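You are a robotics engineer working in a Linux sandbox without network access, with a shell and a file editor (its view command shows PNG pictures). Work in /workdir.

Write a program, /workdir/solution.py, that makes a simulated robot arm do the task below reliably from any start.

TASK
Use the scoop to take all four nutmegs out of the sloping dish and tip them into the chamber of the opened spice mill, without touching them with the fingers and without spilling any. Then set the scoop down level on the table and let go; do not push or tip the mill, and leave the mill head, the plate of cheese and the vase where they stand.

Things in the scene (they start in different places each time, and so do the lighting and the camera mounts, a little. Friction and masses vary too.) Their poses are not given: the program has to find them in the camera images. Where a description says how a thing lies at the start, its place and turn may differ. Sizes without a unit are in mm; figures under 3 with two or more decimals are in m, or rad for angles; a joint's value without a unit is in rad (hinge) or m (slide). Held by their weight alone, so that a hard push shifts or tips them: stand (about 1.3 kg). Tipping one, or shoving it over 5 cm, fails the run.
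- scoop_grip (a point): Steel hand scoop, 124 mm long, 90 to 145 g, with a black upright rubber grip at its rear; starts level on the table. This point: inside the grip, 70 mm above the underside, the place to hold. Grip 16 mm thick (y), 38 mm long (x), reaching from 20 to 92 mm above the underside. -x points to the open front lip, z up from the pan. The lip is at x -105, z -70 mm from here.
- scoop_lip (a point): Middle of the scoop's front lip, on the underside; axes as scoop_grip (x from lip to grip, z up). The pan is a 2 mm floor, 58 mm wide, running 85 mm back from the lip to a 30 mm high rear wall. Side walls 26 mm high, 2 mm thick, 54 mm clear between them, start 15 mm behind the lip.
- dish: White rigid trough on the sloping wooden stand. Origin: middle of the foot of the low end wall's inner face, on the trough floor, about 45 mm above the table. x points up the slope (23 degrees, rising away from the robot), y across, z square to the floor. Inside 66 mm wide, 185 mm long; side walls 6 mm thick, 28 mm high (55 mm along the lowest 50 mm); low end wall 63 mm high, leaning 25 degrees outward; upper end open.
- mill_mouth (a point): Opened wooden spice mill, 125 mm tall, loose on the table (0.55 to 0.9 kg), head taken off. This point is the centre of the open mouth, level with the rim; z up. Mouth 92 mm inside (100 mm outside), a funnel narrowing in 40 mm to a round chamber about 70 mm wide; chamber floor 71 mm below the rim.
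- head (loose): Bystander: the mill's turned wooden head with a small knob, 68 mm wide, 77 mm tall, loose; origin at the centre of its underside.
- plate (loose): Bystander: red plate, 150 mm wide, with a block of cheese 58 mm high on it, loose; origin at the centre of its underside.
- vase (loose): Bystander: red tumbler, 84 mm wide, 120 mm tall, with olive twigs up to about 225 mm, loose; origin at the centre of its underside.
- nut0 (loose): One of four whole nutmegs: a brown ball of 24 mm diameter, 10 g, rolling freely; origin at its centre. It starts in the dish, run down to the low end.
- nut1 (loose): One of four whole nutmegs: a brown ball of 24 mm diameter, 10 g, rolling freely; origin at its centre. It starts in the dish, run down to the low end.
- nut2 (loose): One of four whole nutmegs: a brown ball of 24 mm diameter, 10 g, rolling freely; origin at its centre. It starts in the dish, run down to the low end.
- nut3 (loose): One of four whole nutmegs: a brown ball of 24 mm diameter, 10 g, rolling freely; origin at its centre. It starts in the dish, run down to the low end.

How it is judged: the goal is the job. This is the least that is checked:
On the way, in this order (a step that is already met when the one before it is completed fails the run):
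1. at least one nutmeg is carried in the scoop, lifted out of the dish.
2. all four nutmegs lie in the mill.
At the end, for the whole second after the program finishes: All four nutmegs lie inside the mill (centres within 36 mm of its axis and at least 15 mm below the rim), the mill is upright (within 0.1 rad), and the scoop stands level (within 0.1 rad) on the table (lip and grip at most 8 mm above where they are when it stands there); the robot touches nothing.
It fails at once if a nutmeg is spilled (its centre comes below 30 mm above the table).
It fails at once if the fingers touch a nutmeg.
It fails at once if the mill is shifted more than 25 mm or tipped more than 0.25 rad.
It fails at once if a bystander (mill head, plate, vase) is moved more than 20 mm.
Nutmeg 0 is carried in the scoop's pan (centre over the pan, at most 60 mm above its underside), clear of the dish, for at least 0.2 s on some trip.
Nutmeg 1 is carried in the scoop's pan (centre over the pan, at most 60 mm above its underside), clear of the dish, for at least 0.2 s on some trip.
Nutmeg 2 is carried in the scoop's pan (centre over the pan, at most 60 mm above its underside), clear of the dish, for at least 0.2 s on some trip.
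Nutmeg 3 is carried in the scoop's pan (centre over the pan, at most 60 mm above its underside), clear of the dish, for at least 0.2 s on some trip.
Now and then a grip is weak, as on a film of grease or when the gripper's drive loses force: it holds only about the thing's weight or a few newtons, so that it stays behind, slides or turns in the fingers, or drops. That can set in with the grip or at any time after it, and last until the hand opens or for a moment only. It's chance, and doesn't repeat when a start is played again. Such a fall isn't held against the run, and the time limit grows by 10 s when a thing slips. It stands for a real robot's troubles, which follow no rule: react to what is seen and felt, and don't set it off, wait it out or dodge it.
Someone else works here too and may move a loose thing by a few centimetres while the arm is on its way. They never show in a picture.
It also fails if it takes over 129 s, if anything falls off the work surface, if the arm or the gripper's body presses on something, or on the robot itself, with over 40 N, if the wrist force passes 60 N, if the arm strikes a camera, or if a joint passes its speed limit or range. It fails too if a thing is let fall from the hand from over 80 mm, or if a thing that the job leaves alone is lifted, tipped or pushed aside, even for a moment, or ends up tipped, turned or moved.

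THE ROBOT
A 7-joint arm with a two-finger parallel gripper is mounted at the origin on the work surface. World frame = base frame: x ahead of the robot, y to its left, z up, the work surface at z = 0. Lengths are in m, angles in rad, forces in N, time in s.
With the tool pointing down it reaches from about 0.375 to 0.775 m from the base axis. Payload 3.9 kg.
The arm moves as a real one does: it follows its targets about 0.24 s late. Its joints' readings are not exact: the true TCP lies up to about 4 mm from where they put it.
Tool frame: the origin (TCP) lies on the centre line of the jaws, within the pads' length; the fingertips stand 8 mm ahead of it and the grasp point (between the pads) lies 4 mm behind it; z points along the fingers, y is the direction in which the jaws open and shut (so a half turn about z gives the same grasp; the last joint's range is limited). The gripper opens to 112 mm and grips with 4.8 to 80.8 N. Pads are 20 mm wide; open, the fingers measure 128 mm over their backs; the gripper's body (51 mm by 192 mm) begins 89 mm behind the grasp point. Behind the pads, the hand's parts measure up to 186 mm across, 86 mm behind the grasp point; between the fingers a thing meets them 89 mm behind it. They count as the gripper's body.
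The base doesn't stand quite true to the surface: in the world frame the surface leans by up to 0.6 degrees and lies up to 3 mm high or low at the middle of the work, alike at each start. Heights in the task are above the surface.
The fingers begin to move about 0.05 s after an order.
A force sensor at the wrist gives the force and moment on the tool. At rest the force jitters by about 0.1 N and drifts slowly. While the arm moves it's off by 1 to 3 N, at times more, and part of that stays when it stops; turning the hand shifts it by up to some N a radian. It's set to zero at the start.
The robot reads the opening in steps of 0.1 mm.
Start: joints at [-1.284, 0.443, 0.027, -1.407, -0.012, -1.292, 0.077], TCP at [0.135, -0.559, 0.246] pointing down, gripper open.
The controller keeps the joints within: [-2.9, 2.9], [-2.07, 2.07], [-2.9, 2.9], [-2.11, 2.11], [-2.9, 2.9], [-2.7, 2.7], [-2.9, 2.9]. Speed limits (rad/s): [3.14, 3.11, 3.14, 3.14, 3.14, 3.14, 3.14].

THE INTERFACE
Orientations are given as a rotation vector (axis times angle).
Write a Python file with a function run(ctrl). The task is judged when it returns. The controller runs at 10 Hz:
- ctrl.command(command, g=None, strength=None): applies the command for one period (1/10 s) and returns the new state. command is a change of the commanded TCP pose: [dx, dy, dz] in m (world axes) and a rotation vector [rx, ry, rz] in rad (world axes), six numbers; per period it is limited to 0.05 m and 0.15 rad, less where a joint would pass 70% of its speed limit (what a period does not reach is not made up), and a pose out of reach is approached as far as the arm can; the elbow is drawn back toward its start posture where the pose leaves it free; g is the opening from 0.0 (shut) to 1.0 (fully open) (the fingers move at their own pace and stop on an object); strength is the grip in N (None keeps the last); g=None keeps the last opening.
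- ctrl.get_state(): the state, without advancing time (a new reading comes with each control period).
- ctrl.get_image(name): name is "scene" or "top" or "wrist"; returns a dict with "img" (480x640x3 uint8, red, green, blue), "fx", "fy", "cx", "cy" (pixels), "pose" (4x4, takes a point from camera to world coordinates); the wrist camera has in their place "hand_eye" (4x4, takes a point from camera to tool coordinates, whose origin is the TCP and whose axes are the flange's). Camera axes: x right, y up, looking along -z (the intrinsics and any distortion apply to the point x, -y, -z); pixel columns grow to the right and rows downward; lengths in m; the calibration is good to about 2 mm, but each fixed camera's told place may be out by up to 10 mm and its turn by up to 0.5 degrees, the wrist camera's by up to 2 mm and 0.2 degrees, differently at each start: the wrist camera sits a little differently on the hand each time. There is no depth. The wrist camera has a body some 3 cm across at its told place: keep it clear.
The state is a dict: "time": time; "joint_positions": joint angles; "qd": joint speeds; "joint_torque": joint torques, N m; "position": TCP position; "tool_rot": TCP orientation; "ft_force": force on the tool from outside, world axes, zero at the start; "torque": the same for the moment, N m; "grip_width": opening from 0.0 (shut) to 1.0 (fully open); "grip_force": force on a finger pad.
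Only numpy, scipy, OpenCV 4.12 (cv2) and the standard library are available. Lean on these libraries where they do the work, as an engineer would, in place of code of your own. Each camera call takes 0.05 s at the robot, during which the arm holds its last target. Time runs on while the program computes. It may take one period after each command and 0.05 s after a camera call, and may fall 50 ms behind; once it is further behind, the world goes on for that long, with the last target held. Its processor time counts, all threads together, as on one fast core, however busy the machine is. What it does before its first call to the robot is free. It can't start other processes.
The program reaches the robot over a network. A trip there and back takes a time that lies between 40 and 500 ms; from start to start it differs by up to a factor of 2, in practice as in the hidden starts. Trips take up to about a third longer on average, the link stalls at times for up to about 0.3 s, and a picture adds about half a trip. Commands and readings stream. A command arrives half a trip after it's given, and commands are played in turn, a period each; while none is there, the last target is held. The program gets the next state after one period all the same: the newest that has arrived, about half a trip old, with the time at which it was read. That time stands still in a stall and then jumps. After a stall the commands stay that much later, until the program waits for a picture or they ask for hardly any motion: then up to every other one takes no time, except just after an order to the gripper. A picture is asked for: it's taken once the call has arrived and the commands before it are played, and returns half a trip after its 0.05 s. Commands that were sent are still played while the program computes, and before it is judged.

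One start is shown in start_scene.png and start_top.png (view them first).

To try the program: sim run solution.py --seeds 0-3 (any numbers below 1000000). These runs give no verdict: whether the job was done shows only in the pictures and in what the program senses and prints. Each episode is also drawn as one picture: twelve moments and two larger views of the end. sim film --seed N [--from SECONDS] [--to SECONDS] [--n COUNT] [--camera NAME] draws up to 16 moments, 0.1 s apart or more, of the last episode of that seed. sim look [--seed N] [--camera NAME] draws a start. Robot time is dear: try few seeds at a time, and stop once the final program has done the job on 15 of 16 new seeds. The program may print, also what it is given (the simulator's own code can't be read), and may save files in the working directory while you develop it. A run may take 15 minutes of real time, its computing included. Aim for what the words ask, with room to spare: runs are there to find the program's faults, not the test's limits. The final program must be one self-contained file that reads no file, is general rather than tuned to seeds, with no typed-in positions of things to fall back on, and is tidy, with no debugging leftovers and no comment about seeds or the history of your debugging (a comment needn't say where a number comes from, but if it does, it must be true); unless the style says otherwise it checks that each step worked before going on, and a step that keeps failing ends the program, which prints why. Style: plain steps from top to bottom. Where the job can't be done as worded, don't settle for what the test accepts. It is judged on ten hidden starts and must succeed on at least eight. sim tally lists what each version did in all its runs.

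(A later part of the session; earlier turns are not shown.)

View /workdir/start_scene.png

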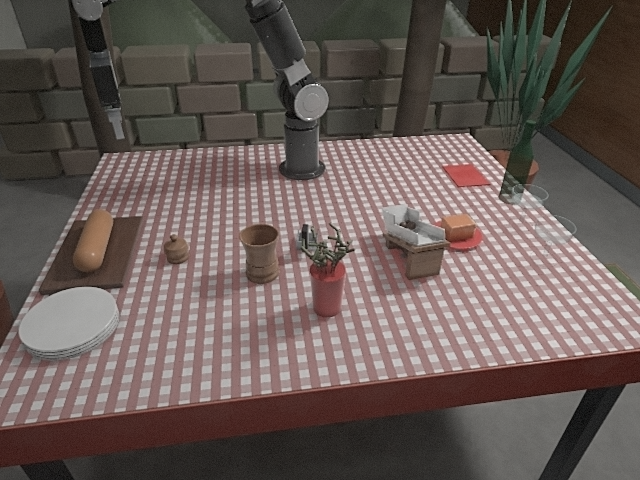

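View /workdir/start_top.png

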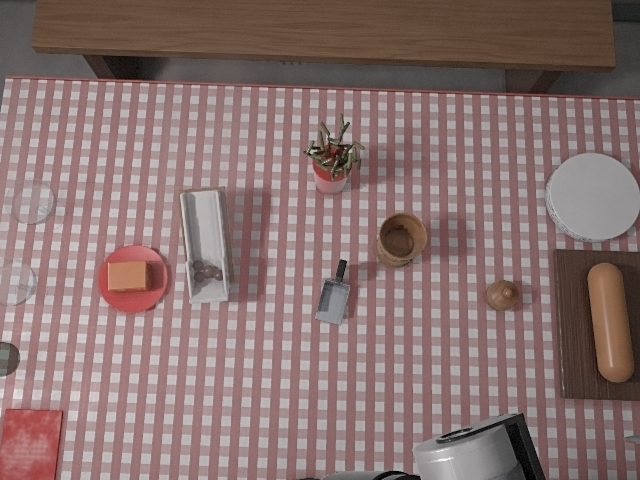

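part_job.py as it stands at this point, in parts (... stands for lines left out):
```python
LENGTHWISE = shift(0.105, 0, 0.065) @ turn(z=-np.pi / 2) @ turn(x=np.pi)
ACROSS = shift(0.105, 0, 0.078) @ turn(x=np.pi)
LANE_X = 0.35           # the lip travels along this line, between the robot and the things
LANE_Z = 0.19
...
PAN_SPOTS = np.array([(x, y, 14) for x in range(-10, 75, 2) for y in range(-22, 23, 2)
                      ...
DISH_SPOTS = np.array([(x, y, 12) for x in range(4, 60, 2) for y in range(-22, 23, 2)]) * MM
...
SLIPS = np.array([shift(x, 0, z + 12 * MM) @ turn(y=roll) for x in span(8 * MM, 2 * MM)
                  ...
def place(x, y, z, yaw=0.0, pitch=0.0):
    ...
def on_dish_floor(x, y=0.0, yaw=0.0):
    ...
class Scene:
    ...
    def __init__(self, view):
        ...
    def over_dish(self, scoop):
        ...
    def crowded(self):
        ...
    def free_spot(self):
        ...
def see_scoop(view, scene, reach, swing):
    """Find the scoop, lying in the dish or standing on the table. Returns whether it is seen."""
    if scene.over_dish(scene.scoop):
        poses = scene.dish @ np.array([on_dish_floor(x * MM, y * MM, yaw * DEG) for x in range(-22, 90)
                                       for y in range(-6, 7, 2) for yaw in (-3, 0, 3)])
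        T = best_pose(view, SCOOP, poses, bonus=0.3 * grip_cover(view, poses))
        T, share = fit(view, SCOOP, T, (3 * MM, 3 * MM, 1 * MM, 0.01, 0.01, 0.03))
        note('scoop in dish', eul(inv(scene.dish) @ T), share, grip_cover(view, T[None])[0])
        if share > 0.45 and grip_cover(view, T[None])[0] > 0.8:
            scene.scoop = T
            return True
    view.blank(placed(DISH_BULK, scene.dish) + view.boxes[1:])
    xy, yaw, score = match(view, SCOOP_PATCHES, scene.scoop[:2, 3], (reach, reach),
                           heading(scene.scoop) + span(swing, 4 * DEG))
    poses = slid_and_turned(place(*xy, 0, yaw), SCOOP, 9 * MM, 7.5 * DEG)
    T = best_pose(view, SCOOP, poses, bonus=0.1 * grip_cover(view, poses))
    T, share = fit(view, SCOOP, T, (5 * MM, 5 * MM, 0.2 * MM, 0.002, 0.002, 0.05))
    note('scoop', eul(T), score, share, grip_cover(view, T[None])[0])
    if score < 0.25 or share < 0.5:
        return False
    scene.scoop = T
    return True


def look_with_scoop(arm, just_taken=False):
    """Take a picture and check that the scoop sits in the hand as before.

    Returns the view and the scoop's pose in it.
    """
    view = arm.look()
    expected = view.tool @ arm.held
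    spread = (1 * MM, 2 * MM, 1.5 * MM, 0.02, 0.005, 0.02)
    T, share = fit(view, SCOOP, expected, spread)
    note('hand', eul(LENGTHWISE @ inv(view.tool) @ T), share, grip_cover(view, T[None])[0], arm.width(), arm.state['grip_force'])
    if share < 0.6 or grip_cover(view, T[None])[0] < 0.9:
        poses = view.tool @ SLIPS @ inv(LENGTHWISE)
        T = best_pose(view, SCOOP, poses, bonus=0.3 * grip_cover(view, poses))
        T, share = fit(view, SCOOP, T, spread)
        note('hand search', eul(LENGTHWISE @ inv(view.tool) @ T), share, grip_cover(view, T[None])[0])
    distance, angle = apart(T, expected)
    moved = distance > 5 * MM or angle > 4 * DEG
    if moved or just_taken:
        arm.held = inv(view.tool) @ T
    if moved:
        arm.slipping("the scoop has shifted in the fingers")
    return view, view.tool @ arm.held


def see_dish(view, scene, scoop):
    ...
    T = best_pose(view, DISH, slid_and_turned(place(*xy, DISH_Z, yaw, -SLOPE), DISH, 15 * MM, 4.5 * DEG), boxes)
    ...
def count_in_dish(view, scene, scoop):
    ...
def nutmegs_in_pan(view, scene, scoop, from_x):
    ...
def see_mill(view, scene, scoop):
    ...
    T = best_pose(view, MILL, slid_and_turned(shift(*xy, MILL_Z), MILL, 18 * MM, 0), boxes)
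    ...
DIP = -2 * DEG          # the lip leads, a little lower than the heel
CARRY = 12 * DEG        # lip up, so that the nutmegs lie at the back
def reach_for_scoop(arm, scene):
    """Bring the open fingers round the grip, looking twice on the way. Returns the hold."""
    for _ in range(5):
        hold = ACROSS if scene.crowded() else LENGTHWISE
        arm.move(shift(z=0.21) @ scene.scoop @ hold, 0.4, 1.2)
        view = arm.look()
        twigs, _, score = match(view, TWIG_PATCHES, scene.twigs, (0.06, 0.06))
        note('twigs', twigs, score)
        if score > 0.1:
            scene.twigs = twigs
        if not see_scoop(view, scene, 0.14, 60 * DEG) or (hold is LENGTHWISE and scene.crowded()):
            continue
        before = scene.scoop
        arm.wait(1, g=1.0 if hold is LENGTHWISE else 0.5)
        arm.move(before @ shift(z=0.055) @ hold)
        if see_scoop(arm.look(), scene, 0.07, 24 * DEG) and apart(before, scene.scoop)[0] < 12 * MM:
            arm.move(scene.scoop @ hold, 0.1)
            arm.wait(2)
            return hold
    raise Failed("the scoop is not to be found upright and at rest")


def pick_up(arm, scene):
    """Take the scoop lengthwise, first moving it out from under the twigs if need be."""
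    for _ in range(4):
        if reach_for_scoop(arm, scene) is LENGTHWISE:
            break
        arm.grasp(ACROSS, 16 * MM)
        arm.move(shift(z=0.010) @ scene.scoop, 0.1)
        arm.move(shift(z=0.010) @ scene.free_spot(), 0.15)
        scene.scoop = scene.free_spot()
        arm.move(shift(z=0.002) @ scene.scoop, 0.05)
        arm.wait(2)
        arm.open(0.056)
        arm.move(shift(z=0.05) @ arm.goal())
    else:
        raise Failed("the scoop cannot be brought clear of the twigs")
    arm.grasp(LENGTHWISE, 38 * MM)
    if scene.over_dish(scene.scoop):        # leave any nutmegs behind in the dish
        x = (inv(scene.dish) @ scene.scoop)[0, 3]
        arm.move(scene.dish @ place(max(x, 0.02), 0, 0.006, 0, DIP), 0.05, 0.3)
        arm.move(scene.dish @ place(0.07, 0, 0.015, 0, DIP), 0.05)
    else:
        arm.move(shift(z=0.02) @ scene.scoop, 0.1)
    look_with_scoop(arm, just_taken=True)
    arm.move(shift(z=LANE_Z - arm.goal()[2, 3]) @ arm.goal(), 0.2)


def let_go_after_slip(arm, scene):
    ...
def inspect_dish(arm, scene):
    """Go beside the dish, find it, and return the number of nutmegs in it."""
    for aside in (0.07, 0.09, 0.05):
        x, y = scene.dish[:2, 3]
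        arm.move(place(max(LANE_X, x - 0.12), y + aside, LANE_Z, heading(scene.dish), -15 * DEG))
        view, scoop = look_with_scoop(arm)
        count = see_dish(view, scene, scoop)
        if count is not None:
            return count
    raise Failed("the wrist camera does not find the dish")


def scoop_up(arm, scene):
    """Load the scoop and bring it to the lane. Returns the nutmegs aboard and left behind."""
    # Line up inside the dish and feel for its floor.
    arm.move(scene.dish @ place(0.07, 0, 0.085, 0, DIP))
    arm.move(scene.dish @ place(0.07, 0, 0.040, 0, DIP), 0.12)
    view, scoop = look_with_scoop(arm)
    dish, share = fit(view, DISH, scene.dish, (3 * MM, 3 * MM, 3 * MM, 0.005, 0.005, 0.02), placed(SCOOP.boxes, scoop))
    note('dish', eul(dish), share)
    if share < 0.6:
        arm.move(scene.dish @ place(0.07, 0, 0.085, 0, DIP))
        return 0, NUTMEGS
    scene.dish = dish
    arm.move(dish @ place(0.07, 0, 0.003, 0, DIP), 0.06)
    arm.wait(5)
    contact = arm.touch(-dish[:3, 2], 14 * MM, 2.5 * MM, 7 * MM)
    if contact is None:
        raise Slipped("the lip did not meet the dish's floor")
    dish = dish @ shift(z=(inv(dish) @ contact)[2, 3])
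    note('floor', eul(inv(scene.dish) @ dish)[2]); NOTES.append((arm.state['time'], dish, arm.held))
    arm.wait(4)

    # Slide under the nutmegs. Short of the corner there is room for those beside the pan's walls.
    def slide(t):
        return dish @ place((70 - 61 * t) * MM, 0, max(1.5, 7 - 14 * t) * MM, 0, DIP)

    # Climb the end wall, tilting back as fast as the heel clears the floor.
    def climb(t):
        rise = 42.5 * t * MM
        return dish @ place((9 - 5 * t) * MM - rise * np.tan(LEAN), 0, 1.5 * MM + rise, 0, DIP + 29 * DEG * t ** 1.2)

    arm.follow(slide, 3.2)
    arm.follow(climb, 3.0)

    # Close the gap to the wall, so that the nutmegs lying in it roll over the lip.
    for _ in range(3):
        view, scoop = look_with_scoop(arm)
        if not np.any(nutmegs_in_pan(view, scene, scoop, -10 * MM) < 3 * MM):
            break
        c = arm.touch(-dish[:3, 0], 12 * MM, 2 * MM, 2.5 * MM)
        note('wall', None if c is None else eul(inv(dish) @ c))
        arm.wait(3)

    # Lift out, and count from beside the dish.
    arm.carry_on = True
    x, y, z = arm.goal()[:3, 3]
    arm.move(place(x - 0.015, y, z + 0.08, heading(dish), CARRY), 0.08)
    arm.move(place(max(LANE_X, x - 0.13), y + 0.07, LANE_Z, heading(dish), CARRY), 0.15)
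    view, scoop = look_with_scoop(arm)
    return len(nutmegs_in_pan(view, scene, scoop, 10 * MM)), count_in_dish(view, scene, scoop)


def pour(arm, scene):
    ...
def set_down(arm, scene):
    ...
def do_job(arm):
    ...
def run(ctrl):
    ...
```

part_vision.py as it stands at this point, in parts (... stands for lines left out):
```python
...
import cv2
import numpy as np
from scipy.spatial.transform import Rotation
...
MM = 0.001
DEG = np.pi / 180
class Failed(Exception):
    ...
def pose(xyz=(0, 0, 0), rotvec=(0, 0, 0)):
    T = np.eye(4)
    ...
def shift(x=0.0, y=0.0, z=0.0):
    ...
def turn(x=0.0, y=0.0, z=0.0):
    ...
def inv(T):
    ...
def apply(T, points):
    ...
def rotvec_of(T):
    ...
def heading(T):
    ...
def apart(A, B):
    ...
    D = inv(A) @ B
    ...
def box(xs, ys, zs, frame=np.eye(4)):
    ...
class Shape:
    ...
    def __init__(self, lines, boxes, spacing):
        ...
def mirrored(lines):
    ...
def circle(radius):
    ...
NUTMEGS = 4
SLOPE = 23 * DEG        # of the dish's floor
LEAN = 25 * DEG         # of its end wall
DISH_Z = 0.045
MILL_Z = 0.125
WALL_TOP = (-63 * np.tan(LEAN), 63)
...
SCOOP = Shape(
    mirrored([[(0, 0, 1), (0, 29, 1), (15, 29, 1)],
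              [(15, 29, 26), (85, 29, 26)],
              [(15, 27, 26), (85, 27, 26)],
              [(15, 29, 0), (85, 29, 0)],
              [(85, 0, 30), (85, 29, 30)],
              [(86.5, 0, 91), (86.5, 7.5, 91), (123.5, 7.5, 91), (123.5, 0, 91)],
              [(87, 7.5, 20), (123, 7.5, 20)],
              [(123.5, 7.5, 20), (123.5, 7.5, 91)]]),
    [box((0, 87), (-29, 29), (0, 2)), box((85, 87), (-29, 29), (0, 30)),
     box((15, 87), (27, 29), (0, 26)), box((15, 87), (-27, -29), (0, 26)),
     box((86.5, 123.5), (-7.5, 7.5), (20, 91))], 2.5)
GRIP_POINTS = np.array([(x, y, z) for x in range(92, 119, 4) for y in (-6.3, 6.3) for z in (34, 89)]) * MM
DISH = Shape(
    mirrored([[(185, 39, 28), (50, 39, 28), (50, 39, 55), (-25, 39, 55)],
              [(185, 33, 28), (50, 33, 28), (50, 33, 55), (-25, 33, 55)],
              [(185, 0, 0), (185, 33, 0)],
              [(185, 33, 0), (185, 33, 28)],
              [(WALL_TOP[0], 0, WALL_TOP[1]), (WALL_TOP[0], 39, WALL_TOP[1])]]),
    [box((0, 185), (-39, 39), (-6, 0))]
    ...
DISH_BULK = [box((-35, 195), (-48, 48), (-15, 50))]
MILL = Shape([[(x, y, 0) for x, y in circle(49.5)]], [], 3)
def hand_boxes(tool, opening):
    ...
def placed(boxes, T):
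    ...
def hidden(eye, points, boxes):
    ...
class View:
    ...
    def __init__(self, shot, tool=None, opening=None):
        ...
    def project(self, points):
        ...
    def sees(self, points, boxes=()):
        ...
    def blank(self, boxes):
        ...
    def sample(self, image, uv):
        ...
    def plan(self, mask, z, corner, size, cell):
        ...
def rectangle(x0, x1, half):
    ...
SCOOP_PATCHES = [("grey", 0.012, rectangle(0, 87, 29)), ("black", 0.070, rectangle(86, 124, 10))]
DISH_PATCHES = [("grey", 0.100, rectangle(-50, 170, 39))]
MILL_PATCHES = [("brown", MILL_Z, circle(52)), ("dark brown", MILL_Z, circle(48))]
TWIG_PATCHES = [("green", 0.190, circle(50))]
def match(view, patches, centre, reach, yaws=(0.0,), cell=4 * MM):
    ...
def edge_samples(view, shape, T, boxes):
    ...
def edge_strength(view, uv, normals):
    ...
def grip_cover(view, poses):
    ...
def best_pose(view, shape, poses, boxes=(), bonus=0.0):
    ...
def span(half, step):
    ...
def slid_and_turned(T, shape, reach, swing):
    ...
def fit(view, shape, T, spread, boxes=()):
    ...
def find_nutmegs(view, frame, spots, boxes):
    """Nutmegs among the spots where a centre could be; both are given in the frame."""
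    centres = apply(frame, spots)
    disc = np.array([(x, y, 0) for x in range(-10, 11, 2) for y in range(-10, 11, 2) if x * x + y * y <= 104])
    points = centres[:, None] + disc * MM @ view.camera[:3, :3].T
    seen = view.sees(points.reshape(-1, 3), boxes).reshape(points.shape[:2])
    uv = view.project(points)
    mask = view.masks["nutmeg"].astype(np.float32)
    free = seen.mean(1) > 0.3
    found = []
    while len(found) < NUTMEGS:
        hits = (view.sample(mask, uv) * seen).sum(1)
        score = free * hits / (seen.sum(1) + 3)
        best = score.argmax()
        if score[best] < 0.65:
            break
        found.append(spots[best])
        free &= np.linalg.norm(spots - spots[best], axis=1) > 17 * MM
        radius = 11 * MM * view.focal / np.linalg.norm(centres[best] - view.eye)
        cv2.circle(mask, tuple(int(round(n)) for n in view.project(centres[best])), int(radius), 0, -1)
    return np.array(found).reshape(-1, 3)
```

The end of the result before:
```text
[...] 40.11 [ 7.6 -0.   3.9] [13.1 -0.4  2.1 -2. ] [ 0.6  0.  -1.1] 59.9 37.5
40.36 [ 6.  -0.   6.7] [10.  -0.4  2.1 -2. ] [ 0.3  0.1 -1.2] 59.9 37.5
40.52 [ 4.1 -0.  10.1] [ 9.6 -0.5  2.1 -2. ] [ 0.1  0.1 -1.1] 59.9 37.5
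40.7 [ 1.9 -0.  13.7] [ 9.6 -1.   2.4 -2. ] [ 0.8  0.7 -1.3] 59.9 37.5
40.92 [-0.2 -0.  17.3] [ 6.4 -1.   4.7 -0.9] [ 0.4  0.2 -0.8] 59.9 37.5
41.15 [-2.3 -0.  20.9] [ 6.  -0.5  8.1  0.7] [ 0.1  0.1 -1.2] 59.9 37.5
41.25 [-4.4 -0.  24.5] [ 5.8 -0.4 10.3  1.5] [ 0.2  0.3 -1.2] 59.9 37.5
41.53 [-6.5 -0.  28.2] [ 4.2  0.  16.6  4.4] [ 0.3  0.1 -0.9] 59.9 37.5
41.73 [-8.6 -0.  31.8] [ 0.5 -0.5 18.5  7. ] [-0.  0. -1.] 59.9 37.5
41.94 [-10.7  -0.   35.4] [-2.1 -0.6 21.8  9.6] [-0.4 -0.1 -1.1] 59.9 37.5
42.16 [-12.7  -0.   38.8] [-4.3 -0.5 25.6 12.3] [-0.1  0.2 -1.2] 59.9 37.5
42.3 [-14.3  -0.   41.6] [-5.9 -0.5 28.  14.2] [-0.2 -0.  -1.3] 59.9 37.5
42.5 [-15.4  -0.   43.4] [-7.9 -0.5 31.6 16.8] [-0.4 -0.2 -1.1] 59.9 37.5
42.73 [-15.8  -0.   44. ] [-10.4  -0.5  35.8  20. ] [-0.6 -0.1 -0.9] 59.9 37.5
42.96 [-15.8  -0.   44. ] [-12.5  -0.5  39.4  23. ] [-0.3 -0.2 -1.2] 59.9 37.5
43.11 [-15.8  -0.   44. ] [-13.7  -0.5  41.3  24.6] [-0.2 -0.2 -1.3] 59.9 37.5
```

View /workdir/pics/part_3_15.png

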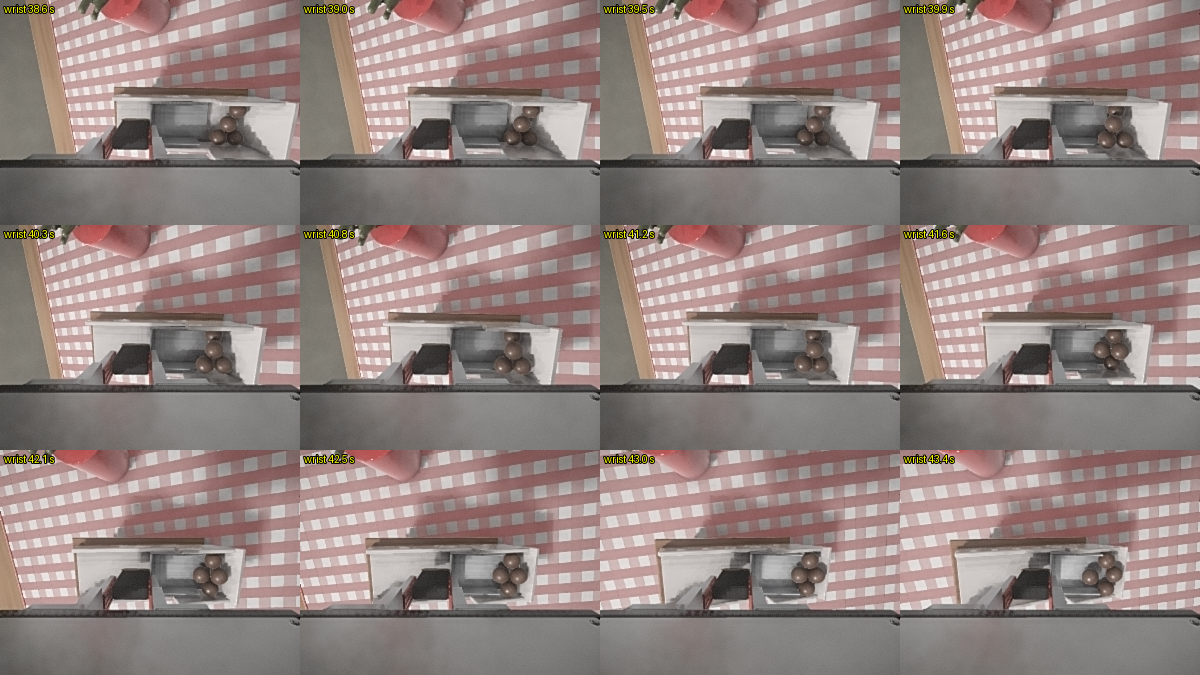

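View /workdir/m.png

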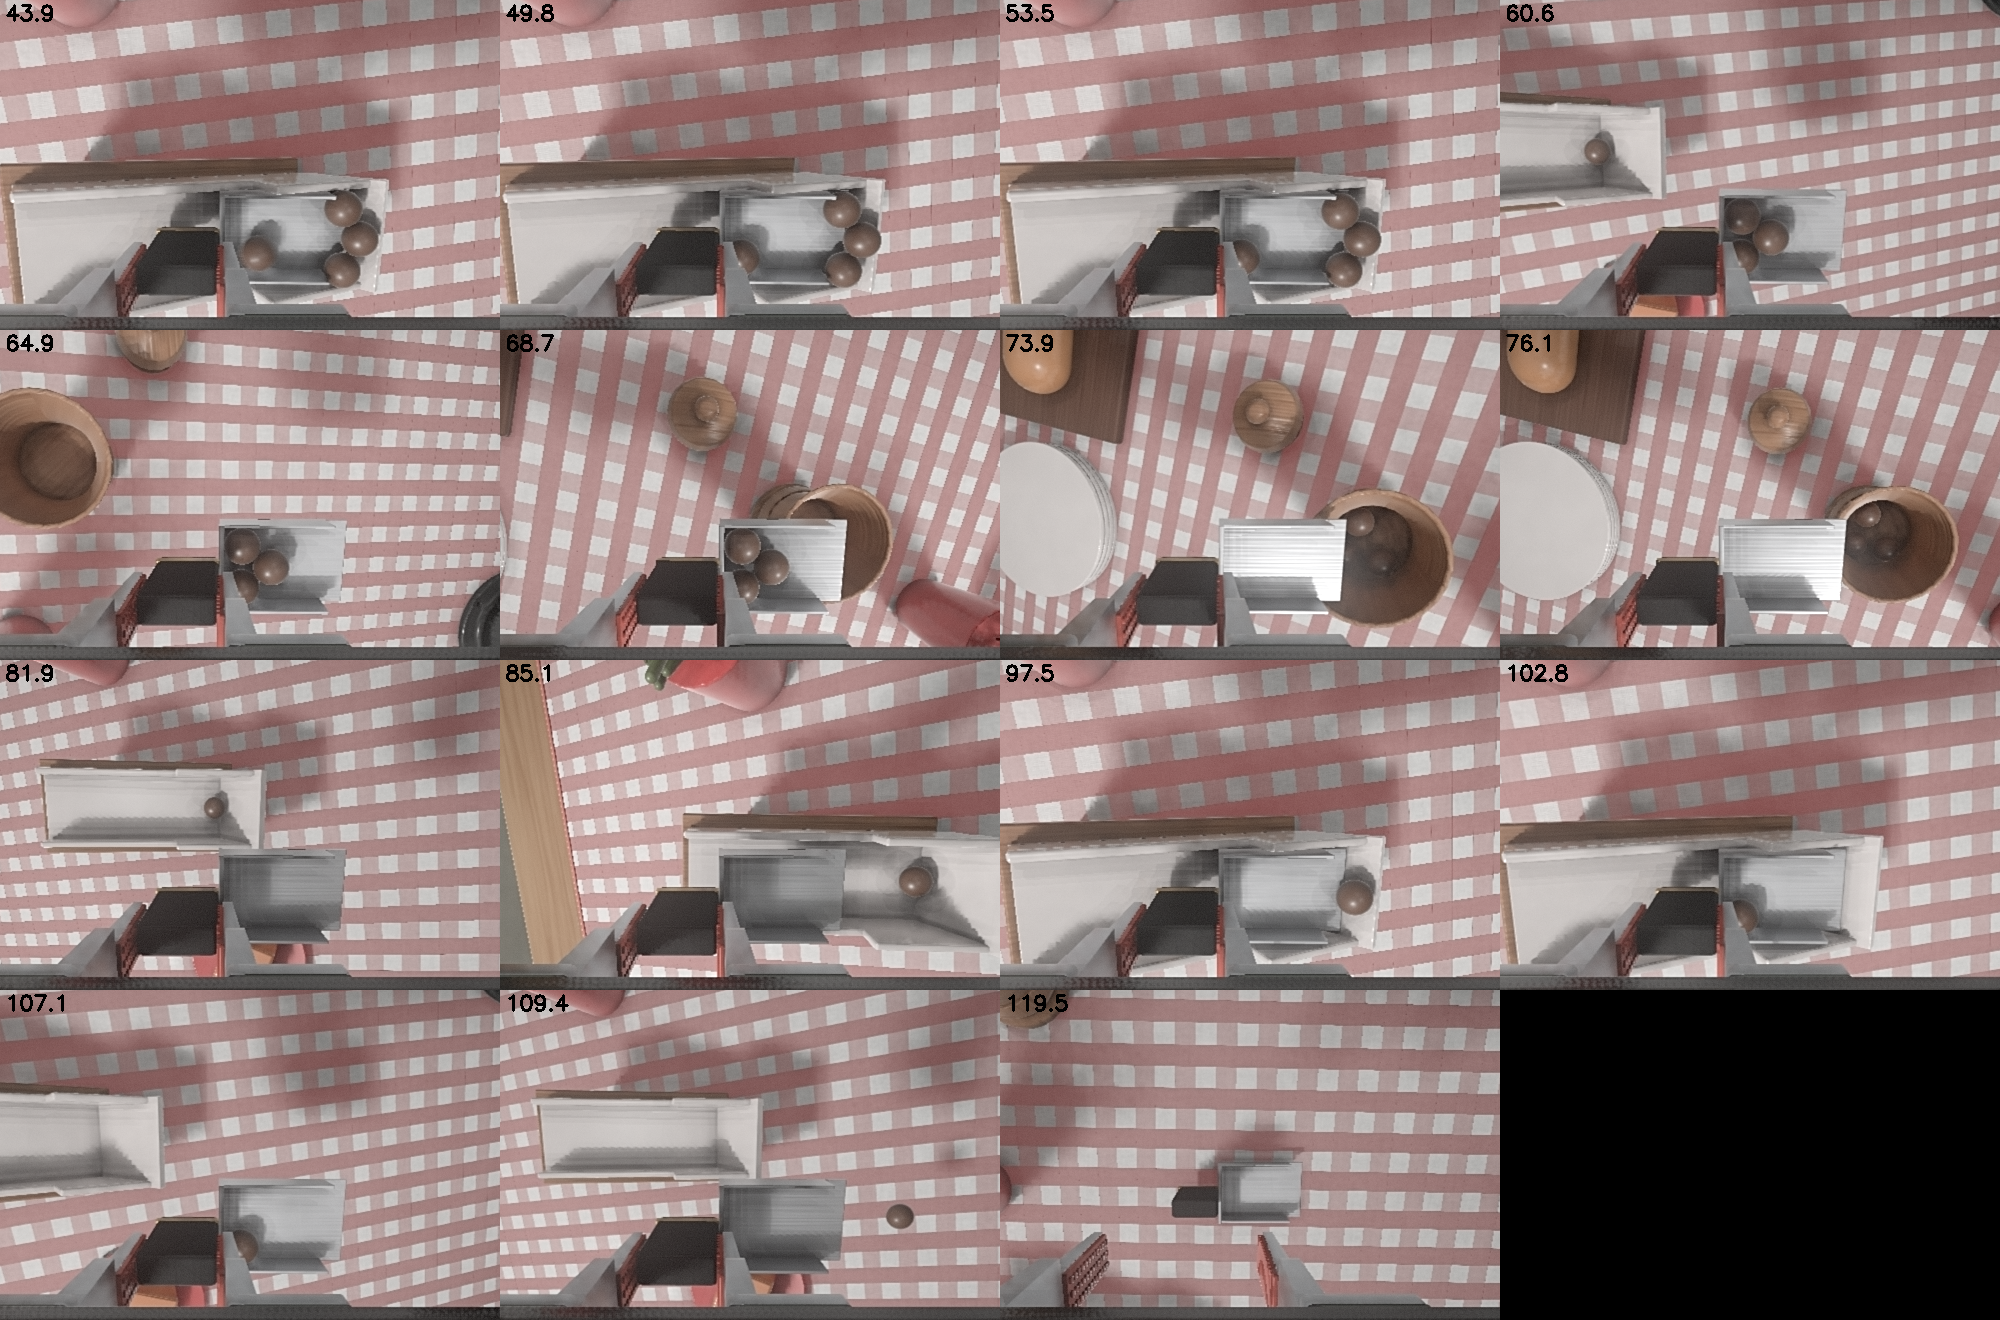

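```bash
cd /workdir; sim film --seed 15 --from 40.7 --to 41.8 --n 12 --camera wrist; python3 -c "
import cv2,numpy as np
im=cv2.imread('pics/part_4_15.png'); print(im.shape)
t=[cv2.resize(im[r*225+90:r*225+165,c*300+150:c*300+270],None,fx=4,fy=4,interpolation=cv2.INTER_CUBIC) for r in range(3) for c in range(4)]
cv2.imwrite('m.png',np.vstack([np.hstack(t[i:i+4]) for i in (0,4,8)]))"
```

View /workdir/m.png

```text
picture: /workdir/pics/part_4_15.png
(675, 1200, 3)
```

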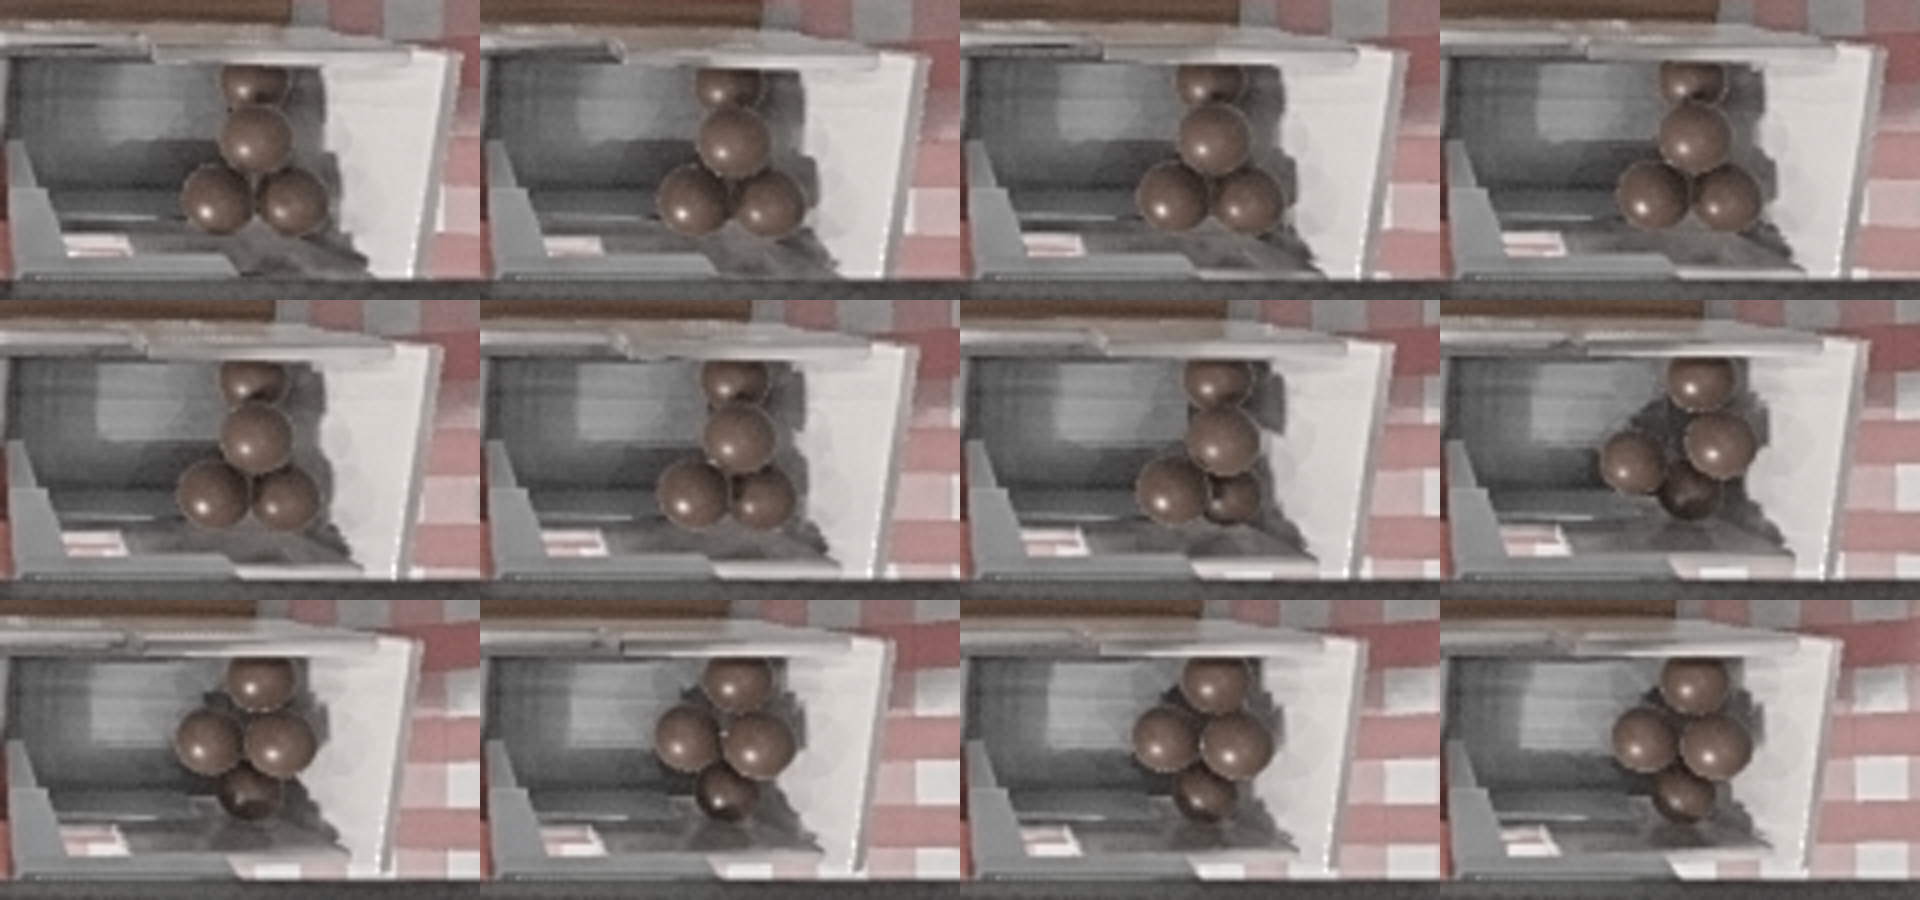

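```bash
cd /workdir; python3 - <<'E'
s=open('part_job.py').read()
def rep(a,b):
    global s
    assert s.count(a)==1,a
    s=s.replace(a,b)
rep('''    if share < 0.6 or grip_cover(view, T[None])[0] < 0.9:
        poses = view.tool @ SLIPS @ inv(LENGTHWISE)
        T = best_pose(view, SCOOP, poses, bonus=0.3 * grip_cover(view, poses))
        T, share = fit(view, SCOOP, T, spread)
        note('hand search', eul(LENGTHWISE @ inv(view.tool) @ T), share, grip_cover(view, T[None])[0])
''','''    if share < 0.7:
        poses = view.tool @ SLIPS @ inv(LENGTHWISE)
        other, other_share = fit(view, SCOOP, best_pose(view, SCOOP, poses, bonus=0.2 * grip_cover(view, poses)), spread)
        note('hand search', eul(LENGTHWISE @ inv(view.tool) @ other), other_share, grip_cover(view, other[None])[0])
        if other_share > share + 0.1:
            T = other
''')
rep("bonus=0.3 * grip_cover(view, poses))\n        T, share = fit(view, SCOOP, T, (3","bonus=0.1 * grip_cover(view, poses))\n        T, share = fit(view, SCOOP, T, (3")
rep("if share > 0.45 and grip_cover(view, T[None])[0] > 0.8:","if share > 0.55 and grip_cover(view, T[None])[0] > 0.4:")
rep("scene.scoop @ hold, 0.4, 1.2)","scene.scoop @ hold, 0.45, 1.4)")
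rep("arm.move(shift(z=0.010) @ scene.free_spot(), 0.15)","arm.move(shift(z=0.010) @ scene.free_spot(), 0.2)")
rep("arm.move(shift(z=LANE_Z - arm.goal()[2, 3]) @ arm.goal(), 0.2)","arm.move(shift(z=LANE_Z - arm.goal()[2, 3]) @ arm.goal())")
rep("heading(scene.dish), -15 * DEG))","heading(scene.dish), -15 * DEG), 0.3)")
a=s.index('def scoop_up'); 
s=s[:a]+'''def enter_dish(arm, scene):
    """Lower the scoop into the dish, above the nutmegs, and feel for the floor."""
    arm.move(scene.dish @ place(0.07, 0, 0.085, 0, DIP), 0.3)
    arm.move(scene.dish @ place(0.07, 0, 0.040, 0, DIP), 0.12)
    view, scoop = look_with_scoop(arm)
    dish, share = fit(view, DISH, scene.dish, (3 * MM, 3 * MM, 3 * MM, 0.005, 0.005, 0.02), placed(SCOOP.boxes, scoop))
    note('dish', eul(dish), share)
    if share < 0.45:
        arm.move(scene.dish @ place(0.07, 0, 0.085, 0, DIP))
        return False
    arm.move(dish @ place(0.07, 0, 0.003, 0, DIP), 0.07)
    arm.wait(4)
    contact = arm.touch(-dish[:3, 2], 14 * MM, 2.5 * MM, 7 * MM)
    if contact is None:
        raise Slipped("the lip did not meet the dish's floor")
    scene.dish = dish @ shift(z=(inv(dish) @ contact)[2, 3])
    note('floor', eul(inv(dish) @ scene.dish)[2]); NOTES.append((arm.state['time'], scene.dish, arm.held))
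    arm.wait(3)
    return True


def load_scoop(arm, scene):
    """Get the nutmegs over the lip and into the pan."""
    def by_wall(gap, z, pitch, y=0.0):
        return scene.dish @ place((gap - z * np.tan(LEAN)) * MM, y * MM, z * MM, 0, pitch)

    # Slide under them, stopping short of the corner so that none is pinched by the pan's walls.
    arm.follow(lambda t: scene.dish @ place((70 - (70 - G0) * t) * MM, 0, max(1.5, 7 - 14 * t) * MM, 0, DIP), 3.2)

    # Climb close along the end wall, tilting back as fast as the heel clears the floor.
    arm.follow(lambda t: by_wall(GAP(t), 1.5 + 42.5 * t, DIP + 29 * DEG * t ** 1.2), 3.0)

    # Touch the wall, so that those lying in the gap roll in.
    for attempt in range(2):
        view, scoop = look_with_scoop(arm)
        if not np.any(nutmegs_in_pan(view, scene, scoop, -10 * MM) < 3 * MM):
            return
        if attempt:
            # Three abreast have locked: let the middle one sink, and shake the outer ones in.
            for y in (3, -3, 0):
                arm.move(by_wall(10, 48, 30 * DEG, y), 0.03, 0.2)
                arm.wait(2)
            arm.look()
            arm.move(by_wall(3.5, 45, 27.5 * DEG), 0.02, 0.2)
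            arm.wait(3)
        c = arm.touch(-scene.dish[:3, 0], 10 * MM, 2 * MM, 2.5 * MM)
        note('wall', None if c is None else eul(inv(scene.dish) @ c))
        arm.wait(3)


def lift_out(arm, scene):
    """Lift the loaded scoop out of the dish; returns the number of nutmegs left behind."""
    arm.carry_on = True
    x, y, z = arm.goal()[:3, 3]
    arm.move(place(x - 0.015, y, z + 0.08, heading(scene.dish), CARRY), 0.1)
    arm.move(place(max(LANE_X, x - 0.13), y + 0.07, LANE_Z, heading(scene.dish), CARRY), 0.18)
    view, scoop = look_with_scoop(arm)
    nutmegs_in_pan(view, scene, scoop, 10 * MM)
    return count_in_dish(view, scene, scoop)


def carry_to_mill(arm, scene):
    """Bring the lip over the mill's mouth. Returns the mouth's pose, turned as the scoop is."""
    for _ in range(4):
        x, y = scene.mill[:2, 3]
        arm.move(place(max(LANE_X, x - 0.19), y + 0.06, LANE_Z, 0, CARRY), 0.25, 0.8)
        view, scoop = look_with_scoop(arm)
        if not see_mill(view, scene, scoop):
            continue
        # The grip swings away from the vase, and further round for a mill at arm's length.
        before = scene.mill
        x, y = before[:2, 3]
        swing = np.interp(np.hypot(x, y), (0.55, 0.65), (40 * DEG, 58 * DEG))
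        yaw = np.arctan2(y, x) + np.sign(y - scene.twigs[1]) * swing
        arm.move(before @ turn(z=yaw) @ place(0.015, 0, 0.04, 0, 8 * DEG), 0.18, 0.8)
        view, scoop = look_with_scoop(arm)
        if see_mill(view, scene, scoop) and apart(before, scene.mill)[0] < 0.05:
            return scene.mill @ turn(z=yaw)
    raise Failed("the wrist camera does not find the mill")


def pour(arm, scene, mouth):
    """Tip slowly, with the lip low in the mouth, until the pan is empty."""
    arm.move(mouth @ place(0.012, 0, 0.015, 0, 4 * DEG), 0.08)
    arm.move(mouth @ place(0.012, 0, 0.008, 0, -8 * DEG), 0.08, 0.16)
    for tilt in (20, 30, 40):
        arm.move(mouth @ place(0.012, 0, 0.005, 0, -tilt * DEG), 0.08, 0.4)
        arm.wait(2)
        view, scoop = look_with_scoop(arm)
        if len(nutmegs_in_pan(view, scene, scoop, 16 * MM)) == 0:
            arm.move(mouth @ place(0.04, 0, 0.055, 0, -10 * DEG), 0.15)
            if DEV_LOOK: arm.look()
            return
    raise Failed("nutmegs stay in the tipped scoop")


def set_down(arm, scene):
    """Stand the scoop on the free spot and take the hand off it."""
    arm.carry_on = True
    scene.scoop = scene.free_spot()
    arm.move(shift(z=LANE_Z) @ scene.scoop, 0.3, 1.0)
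    arm.move(shift(z=0.004) @ scene.scoop, 0.2)
    arm.wait(4)
    c = arm.touch(np.array([0, 0, -1.0]), 12 * MM, 2 * MM, 1 * MM)
    note('table', None if c is None else eul(c))
    arm.open(0.08)


def do_job(arm):
    scene = Scene(View(arm.ctrl.get_image("top")))
    poured = 0
    for _ in range(7):
        try:
            if poured < NUTMEGS:
                if arm.held is None:
                    pick_up(arm, scene)
                elif not arm.firm:
                    raise Slipped("the grip has to be renewed before another trip")
                arm.carry_on = False
                if inspect_dish(arm, scene) == 0:
                    raise Failed(f"the dish is empty, but only {poured} nutmegs went into the mill")
                if not enter_dish(arm, scene):
                    continue
                load_scoop(arm, scene)
                behind = lift_out(arm, scene)
                pour(arm, scene, carry_to_mill(arm, scene))
                poured = NUTMEGS - behind
            if poured < NUTMEGS:
                arm.move(shift(z=LANE_Z) @ scene.free_spot(), 0.3, 1.0)
                continue
            if arm.held is not None:
                set_down(arm, scene)
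            break
        except Slipped as why:
            print(f"{arm.state['time']:.1f} s: {why}")
            let_go_after_slip(arm, scene)
    else:
        raise Failed("too many slips or short loads")
    arm.move(shift(z=0.13) @ arm.goal())
    if not see_scoop(arm.look(), scene, 0.14, 60 * DEG):
        raise Failed("the scoop is not seen standing on the table")
    print("done: the nutmegs are tipped into the mill and the scoop stands on the table")


def run(ctrl):
    global ARM
    try:
        ARM = Arm(ctrl)
        do_job(ARM)
    except Failed as why:
        print(f"stopped: {why}")
'''
open('part_job.py','w').write(s)
s=open('part_vision.py').read()
rep("if score[best] < 0.65:","if score[best] < 0.6:")
open('part_vision.py','w').write(s)
s=open('part_rec.py').read()
rep("    finally:\n","    finally:\n        r.get_image('top')\n")
open('part_rec.py','w').write(s)
E
cat >> part_note.py <<'E'
G0=6.0
def GAP(t): return max(3.5, 6.7 - 25 * t)
E
sh mk.sh; sed 's/^G0=6.0/G0=9.0/; s/^def GAP(t).*/def GAP(t): return 9.7-5*t/; s/^TAG=.v./TAG="old"/' dev.py > dev_old.py
sim run dev.py --seeds 15,34 2>&1 | cut -c1-170; sim run dev_old.py --seeds 15 | grep -v ' hand ' | cut -c1-170
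```

```text
seed 15: ran (77.84 s, 0.57 s of it while the program computed)
  peaks (forces smoothed over 0.04 s; joint_speed as a share of its limit): {'wrist_N': 13.26, 'joint_speed': 0.38}
  printed:
    0.0 top 0.677 0.648 0.67 0.216 [528. 176.  -4.] [456.   0.   8.] [ 596. -220.] [ 0.66  -0.028]
    4.0 twigs [ 0.668 -0.028] 0.318
    4.0 scoop [455.9  -0.5   0.    6.    0.    0. ] 0.626 0.852 0.8095703
    6.4 scoop [453.7  -0.4   0.    4.9   0.    0. ] 0.564 0.759 0.8136161
    8.9 closed 0.015 59.851
    16.0 twigs [ 0.648 -0.032] 0.22
    16.0 scoop [336.9 -23.   -0.    0.9  -0.    0. ] 0.611 0.678 0.7776576
    18.4 scoop [335.7 -24.7  -0.    1.5  -0.    0. ] 0.699 0.705 0.7661133
    21.2 closed 0.037 59.857
    23.1 hand [-0.5  0.7  0.7 -0.6  0.   1. ] 0.829 0.9933036 0.037 59.812
    27.1 hand [-0.5  0.5  1.1 -0.6  0.   0.9] 0.798 1.0 0.037 59.814
    27.1 dish [530.  173.1  48.1  -8.4 -23.2   0.1] 0.635 0.931
    27.1 in dish [[8, -20], [20, 0], [10, 20], [32, 20]]
    30.1 hand [-0.5  0.5  1.1 -0.6  0.   1. ] 0.784 0.986363 0.037 59.817
    30.1 dish [529.4 172.1  47.6  -8.9 -23.2   0.3] 0.736
    35.0 floor -1.4
    42.8 hand [-0.   0.5  0.  -0.4  0.   1. ] 0.698 1.0 0.037 59.958
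    42.8 hand search [ 0.8  3.2 -5.1  0.   0.   4.6] 0.68 1.0
    42.8 pan [[-2, 10], [48, -8], [50, 16], [-2, -20]]
    46.3 wall [-20.5  -0.5  44.5  -0.   27.   -0.1]
    47.8 hand [-0.5  0.4  0.6 -0.5  0.1  1. ] 0.759 1.0 0.037 59.96
    47.8 pan [[72, -8], [48, -10], [48, 16], [70, 14]]
    51.7 hand [ 0.   0.4 -0.1 -0.4  0.   0.8] 0.828 1.0 0.037 59.959
    51.7 pan [[72, -8], [50, -8], [48, 16], [70, 14]]
    51.7 in dish []
    55.2 hand [ 0.1  0.6 -0.3 -0.6  0.   0.7] 0.884 1.0 0.037 59.959
    55.2 mill [ 603.1 -226.6  124.8] 0.762 0.958
    58.8 hand [-0.1  0.4  0.3 -0.5  0.   0.8] 0.884 1.0 0.037 59.96
    58.8 mill [ 604.7 -233.3  124.9] 0.35 0.735
    63.7 hand [ 0.4  0.2  0.1 -0.2  0.1  1. ] 0.877 1.0 0.037 59.993
    63.7 pan []
    72.2 table [330.  -31.1   1.9   0.    0.   -0.1]
    75.5 scoop [331.9 -30.9  -0.    0.6  -0.    0. ] 0.722 0.826 0.93314034
    done: the nutmegs are tipped into the mill and the scoop stands on the table
    saved d/rv_26668.pkl
    q4 -2.04 -0.65 q6 -0.53 q7 -0.0 2.73 F>5: {35: 10, 46: 6, 72: 13}
seed 34: ran (69.55 s, 0.68 s of it while the program computed)
  peaks (forces smoothed over 0.04 s; joint_speed as a share of its limit): {'wrist_N': 11.72, 'joint_speed': 0.37}
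  printed:
    0.0 top 0.683 0.603 0.731 0.263 [420. 204.   4.] [428. -12.  -8.] [ 496. -160.] [ 0.684 -0.032]
    3.4 twigs [ 0.668 -0.032] 0.366
    3.4 scoop [431.8  -7.9  -0.   -6.5   0.    0. ] 0.704 0.833 0.7691127
    5.8 scoop [427.8  -7.1  -0.   -6.4   0.    0. ] 0.654 0.687 0.63504463
    8.0 closed 0.015 59.986
    14.6 twigs [ 0.652 -0.048] 0.138
    14.6 scoop [336.5  24.4  -0.    0.   -0.    0. ] 0.677 0.776 0.77169365
    16.9 scoop [335.9  24.3  -0.   -0.2  -0.   -0. ] 0.685 0.831 0.84577286
    19.5 closed 0.037 59.998
    21.2 hand [ 0.3 -0.6 -0.1  0.2  0.  -0.6] 0.879 0.78362167 0.037 59.998
    24.8 hand [ 0.2 -0.5 -0.   0.2  0.1 -0.5] 0.926 0.75 0.037 59.998
    24.8 dish [425.5 217.   45.4   2.2 -22.9  -0.2] 0.666 0.92
    24.8 in dish [[10, 20], [8, -18], [18, 0], [32, 20]]
    27.7 hand [ 0.  -0.7  0.4  0.1  0.  -0.7] 0.893 0.75 0.037 59.996
    27.7 dish [424.7 216.4  45.6   1.9 -23.   -0. ] 0.786
    31.5 floor 0.5
    38.9 hand [ 0.5 -0.7  0.1  0.3  0.1 -0.6] 0.771 0.75 0.037 60.001
    38.9 pan [[-2, 4], [50, 10], [-2, -20], [46, -12]]
    40.8 wall [-18.9  -0.8  44.1  -0.   27.2  -0.2]
    41.9 hand [ 0.3 -0.7  0.1  0.3  0.1 -0.6] 0.827 0.75 0.037 60.0
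    41.9 pan [[70, -12], [48, 0], [70, 10], [4, -20]]
    45.3 hand [ 0.  -0.7  0.1  0.2  0.  -0.6] 0.842 0.7566964 0.037 60.002
    45.3 pan [[58, -2], [30, -14], [70, -16], [74, 10]]
    45.3 in dish []
    48.6 hand [ 0.1 -0.5  0.1  0.1  0.  -0.6] 0.809 0.76771766 0.037 60.002
    48.6 mill [ 499.6 -152.6  124.7] 0.795 0.931
    51.4 hand [-0.7 -0.2 -0.1 -0.2  0.1  0.5] 0.785 1.0 0.037 60.001
    51.4 mill [ 502.5 -158.8  124.9] 0.367 0.837
    56.3 hand [-0.6 -0.3  0.3 -0.1  0.1  0.6] 0.814 1.0 0.037 59.999
    56.3 pan []
    64.7 table [330.1  28.4   0.7  -0.   -0.   -0.1]
    67.4 scoop [329.5  29.7  -0.   -0.1  -0.   -0. ] 0.723 0.842 0.8419015
    done: the nutmegs are tipped into the mill and the scoop stands on the table
    saved d/rv_26437.pkl
    q4 -2.03 -1.11 q6 -0.43 q7 0.06 2.48 F>5: {31: 8, 64: 10, 65: 11}
seed 15 drawn, picture: /workdir/pics/film_10_15.png
seed 34 drawn, picture: /workdir/pics/film_10_34.png
2 run
seed 15: ran (63.87 s, 0.49 s of it while the program computed)
  peaks (forces smoothed over 0.04 s; joint_speed as a share of its limit): {'wrist_N': 41.85, 'joint_speed': 0.38}
  printed:
    0.0 top 0.677 0.648 0.67 0.216 [528. 176.  -4.] [456.   0.   8.] [ 596. -220.] [ 0.66  -0.028]
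    4.0 twigs [ 0.668 -0.028] 0.318
    4.0 scoop [455.9  -0.5   0.    6.    0.    0. ] 0.626 0.852 0.8095703
    6.4 scoop [454.   -0.3   0.    4.7   0.    0. ] 0.566 0.77 0.76785713
    8.9 closed 0.015 59.828
    16.0 twigs [ 0.648 -0.032] 0.218
    16.0 scoop [336.6 -22.8  -0.    0.7  -0.    0. ] 0.607 0.688 0.8122907
    18.4 scoop [335.4 -24.3  -0.    1.2  -0.    0. ] 0.71 0.751 0.7841448
    21.2 closed 0.037 59.866
    23.2 s: the grip lost its force
    27.7 twigs [ 0.648 -0.028] 0.241
    27.7 scoop [337.5 -23.3  -0.    1.4  -0.    0. ] 0.607 0.732 0.6597726
    30.0 scoop [337.1 -24.   -0.    0.9  -0.    0. ] 0.709 0.631 0.859375
    32.8 closed 0.037 59.887
    38.7 dish [530.2 172.4  47.9  -8.5 -23.1   0.2] 0.626 0.936
    38.7 in dish [[8, -22], [20, 0], [8, 22], [32, 20]]
    42.0 dish [529.2 171.7  48.   -9.2 -23.1   0.5] 0.698
    44.2 floor 3.2
    52.0 RESYNC 0.009 0.024 [ 0.2798  0.6538  0.0513 -1.3184 -0.0226 -1.2146  2.0556]
    52.0 pan [[-6, 12]]
    54.9 wall [-13.3  -0.6  46.    0.1  26.1  -0.1]
    56.5 pan [[-6, 12]]
    saved d/rold_26668.pkl
    q4 -2.01 -1.24 q6 -0.53 q7 -0.0 2.38 F>5: {48: 10, 49: 8, 50: 12, 51: 12, 52: 12, 53: 13, 54: 15, 55: 23, 56: 19, 57: 19, 58: 18, 59: 18, 60: 20, 61: 39}
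seed 15 drawn, picture: /workdir/pics/film_11_15.png
1 run
```

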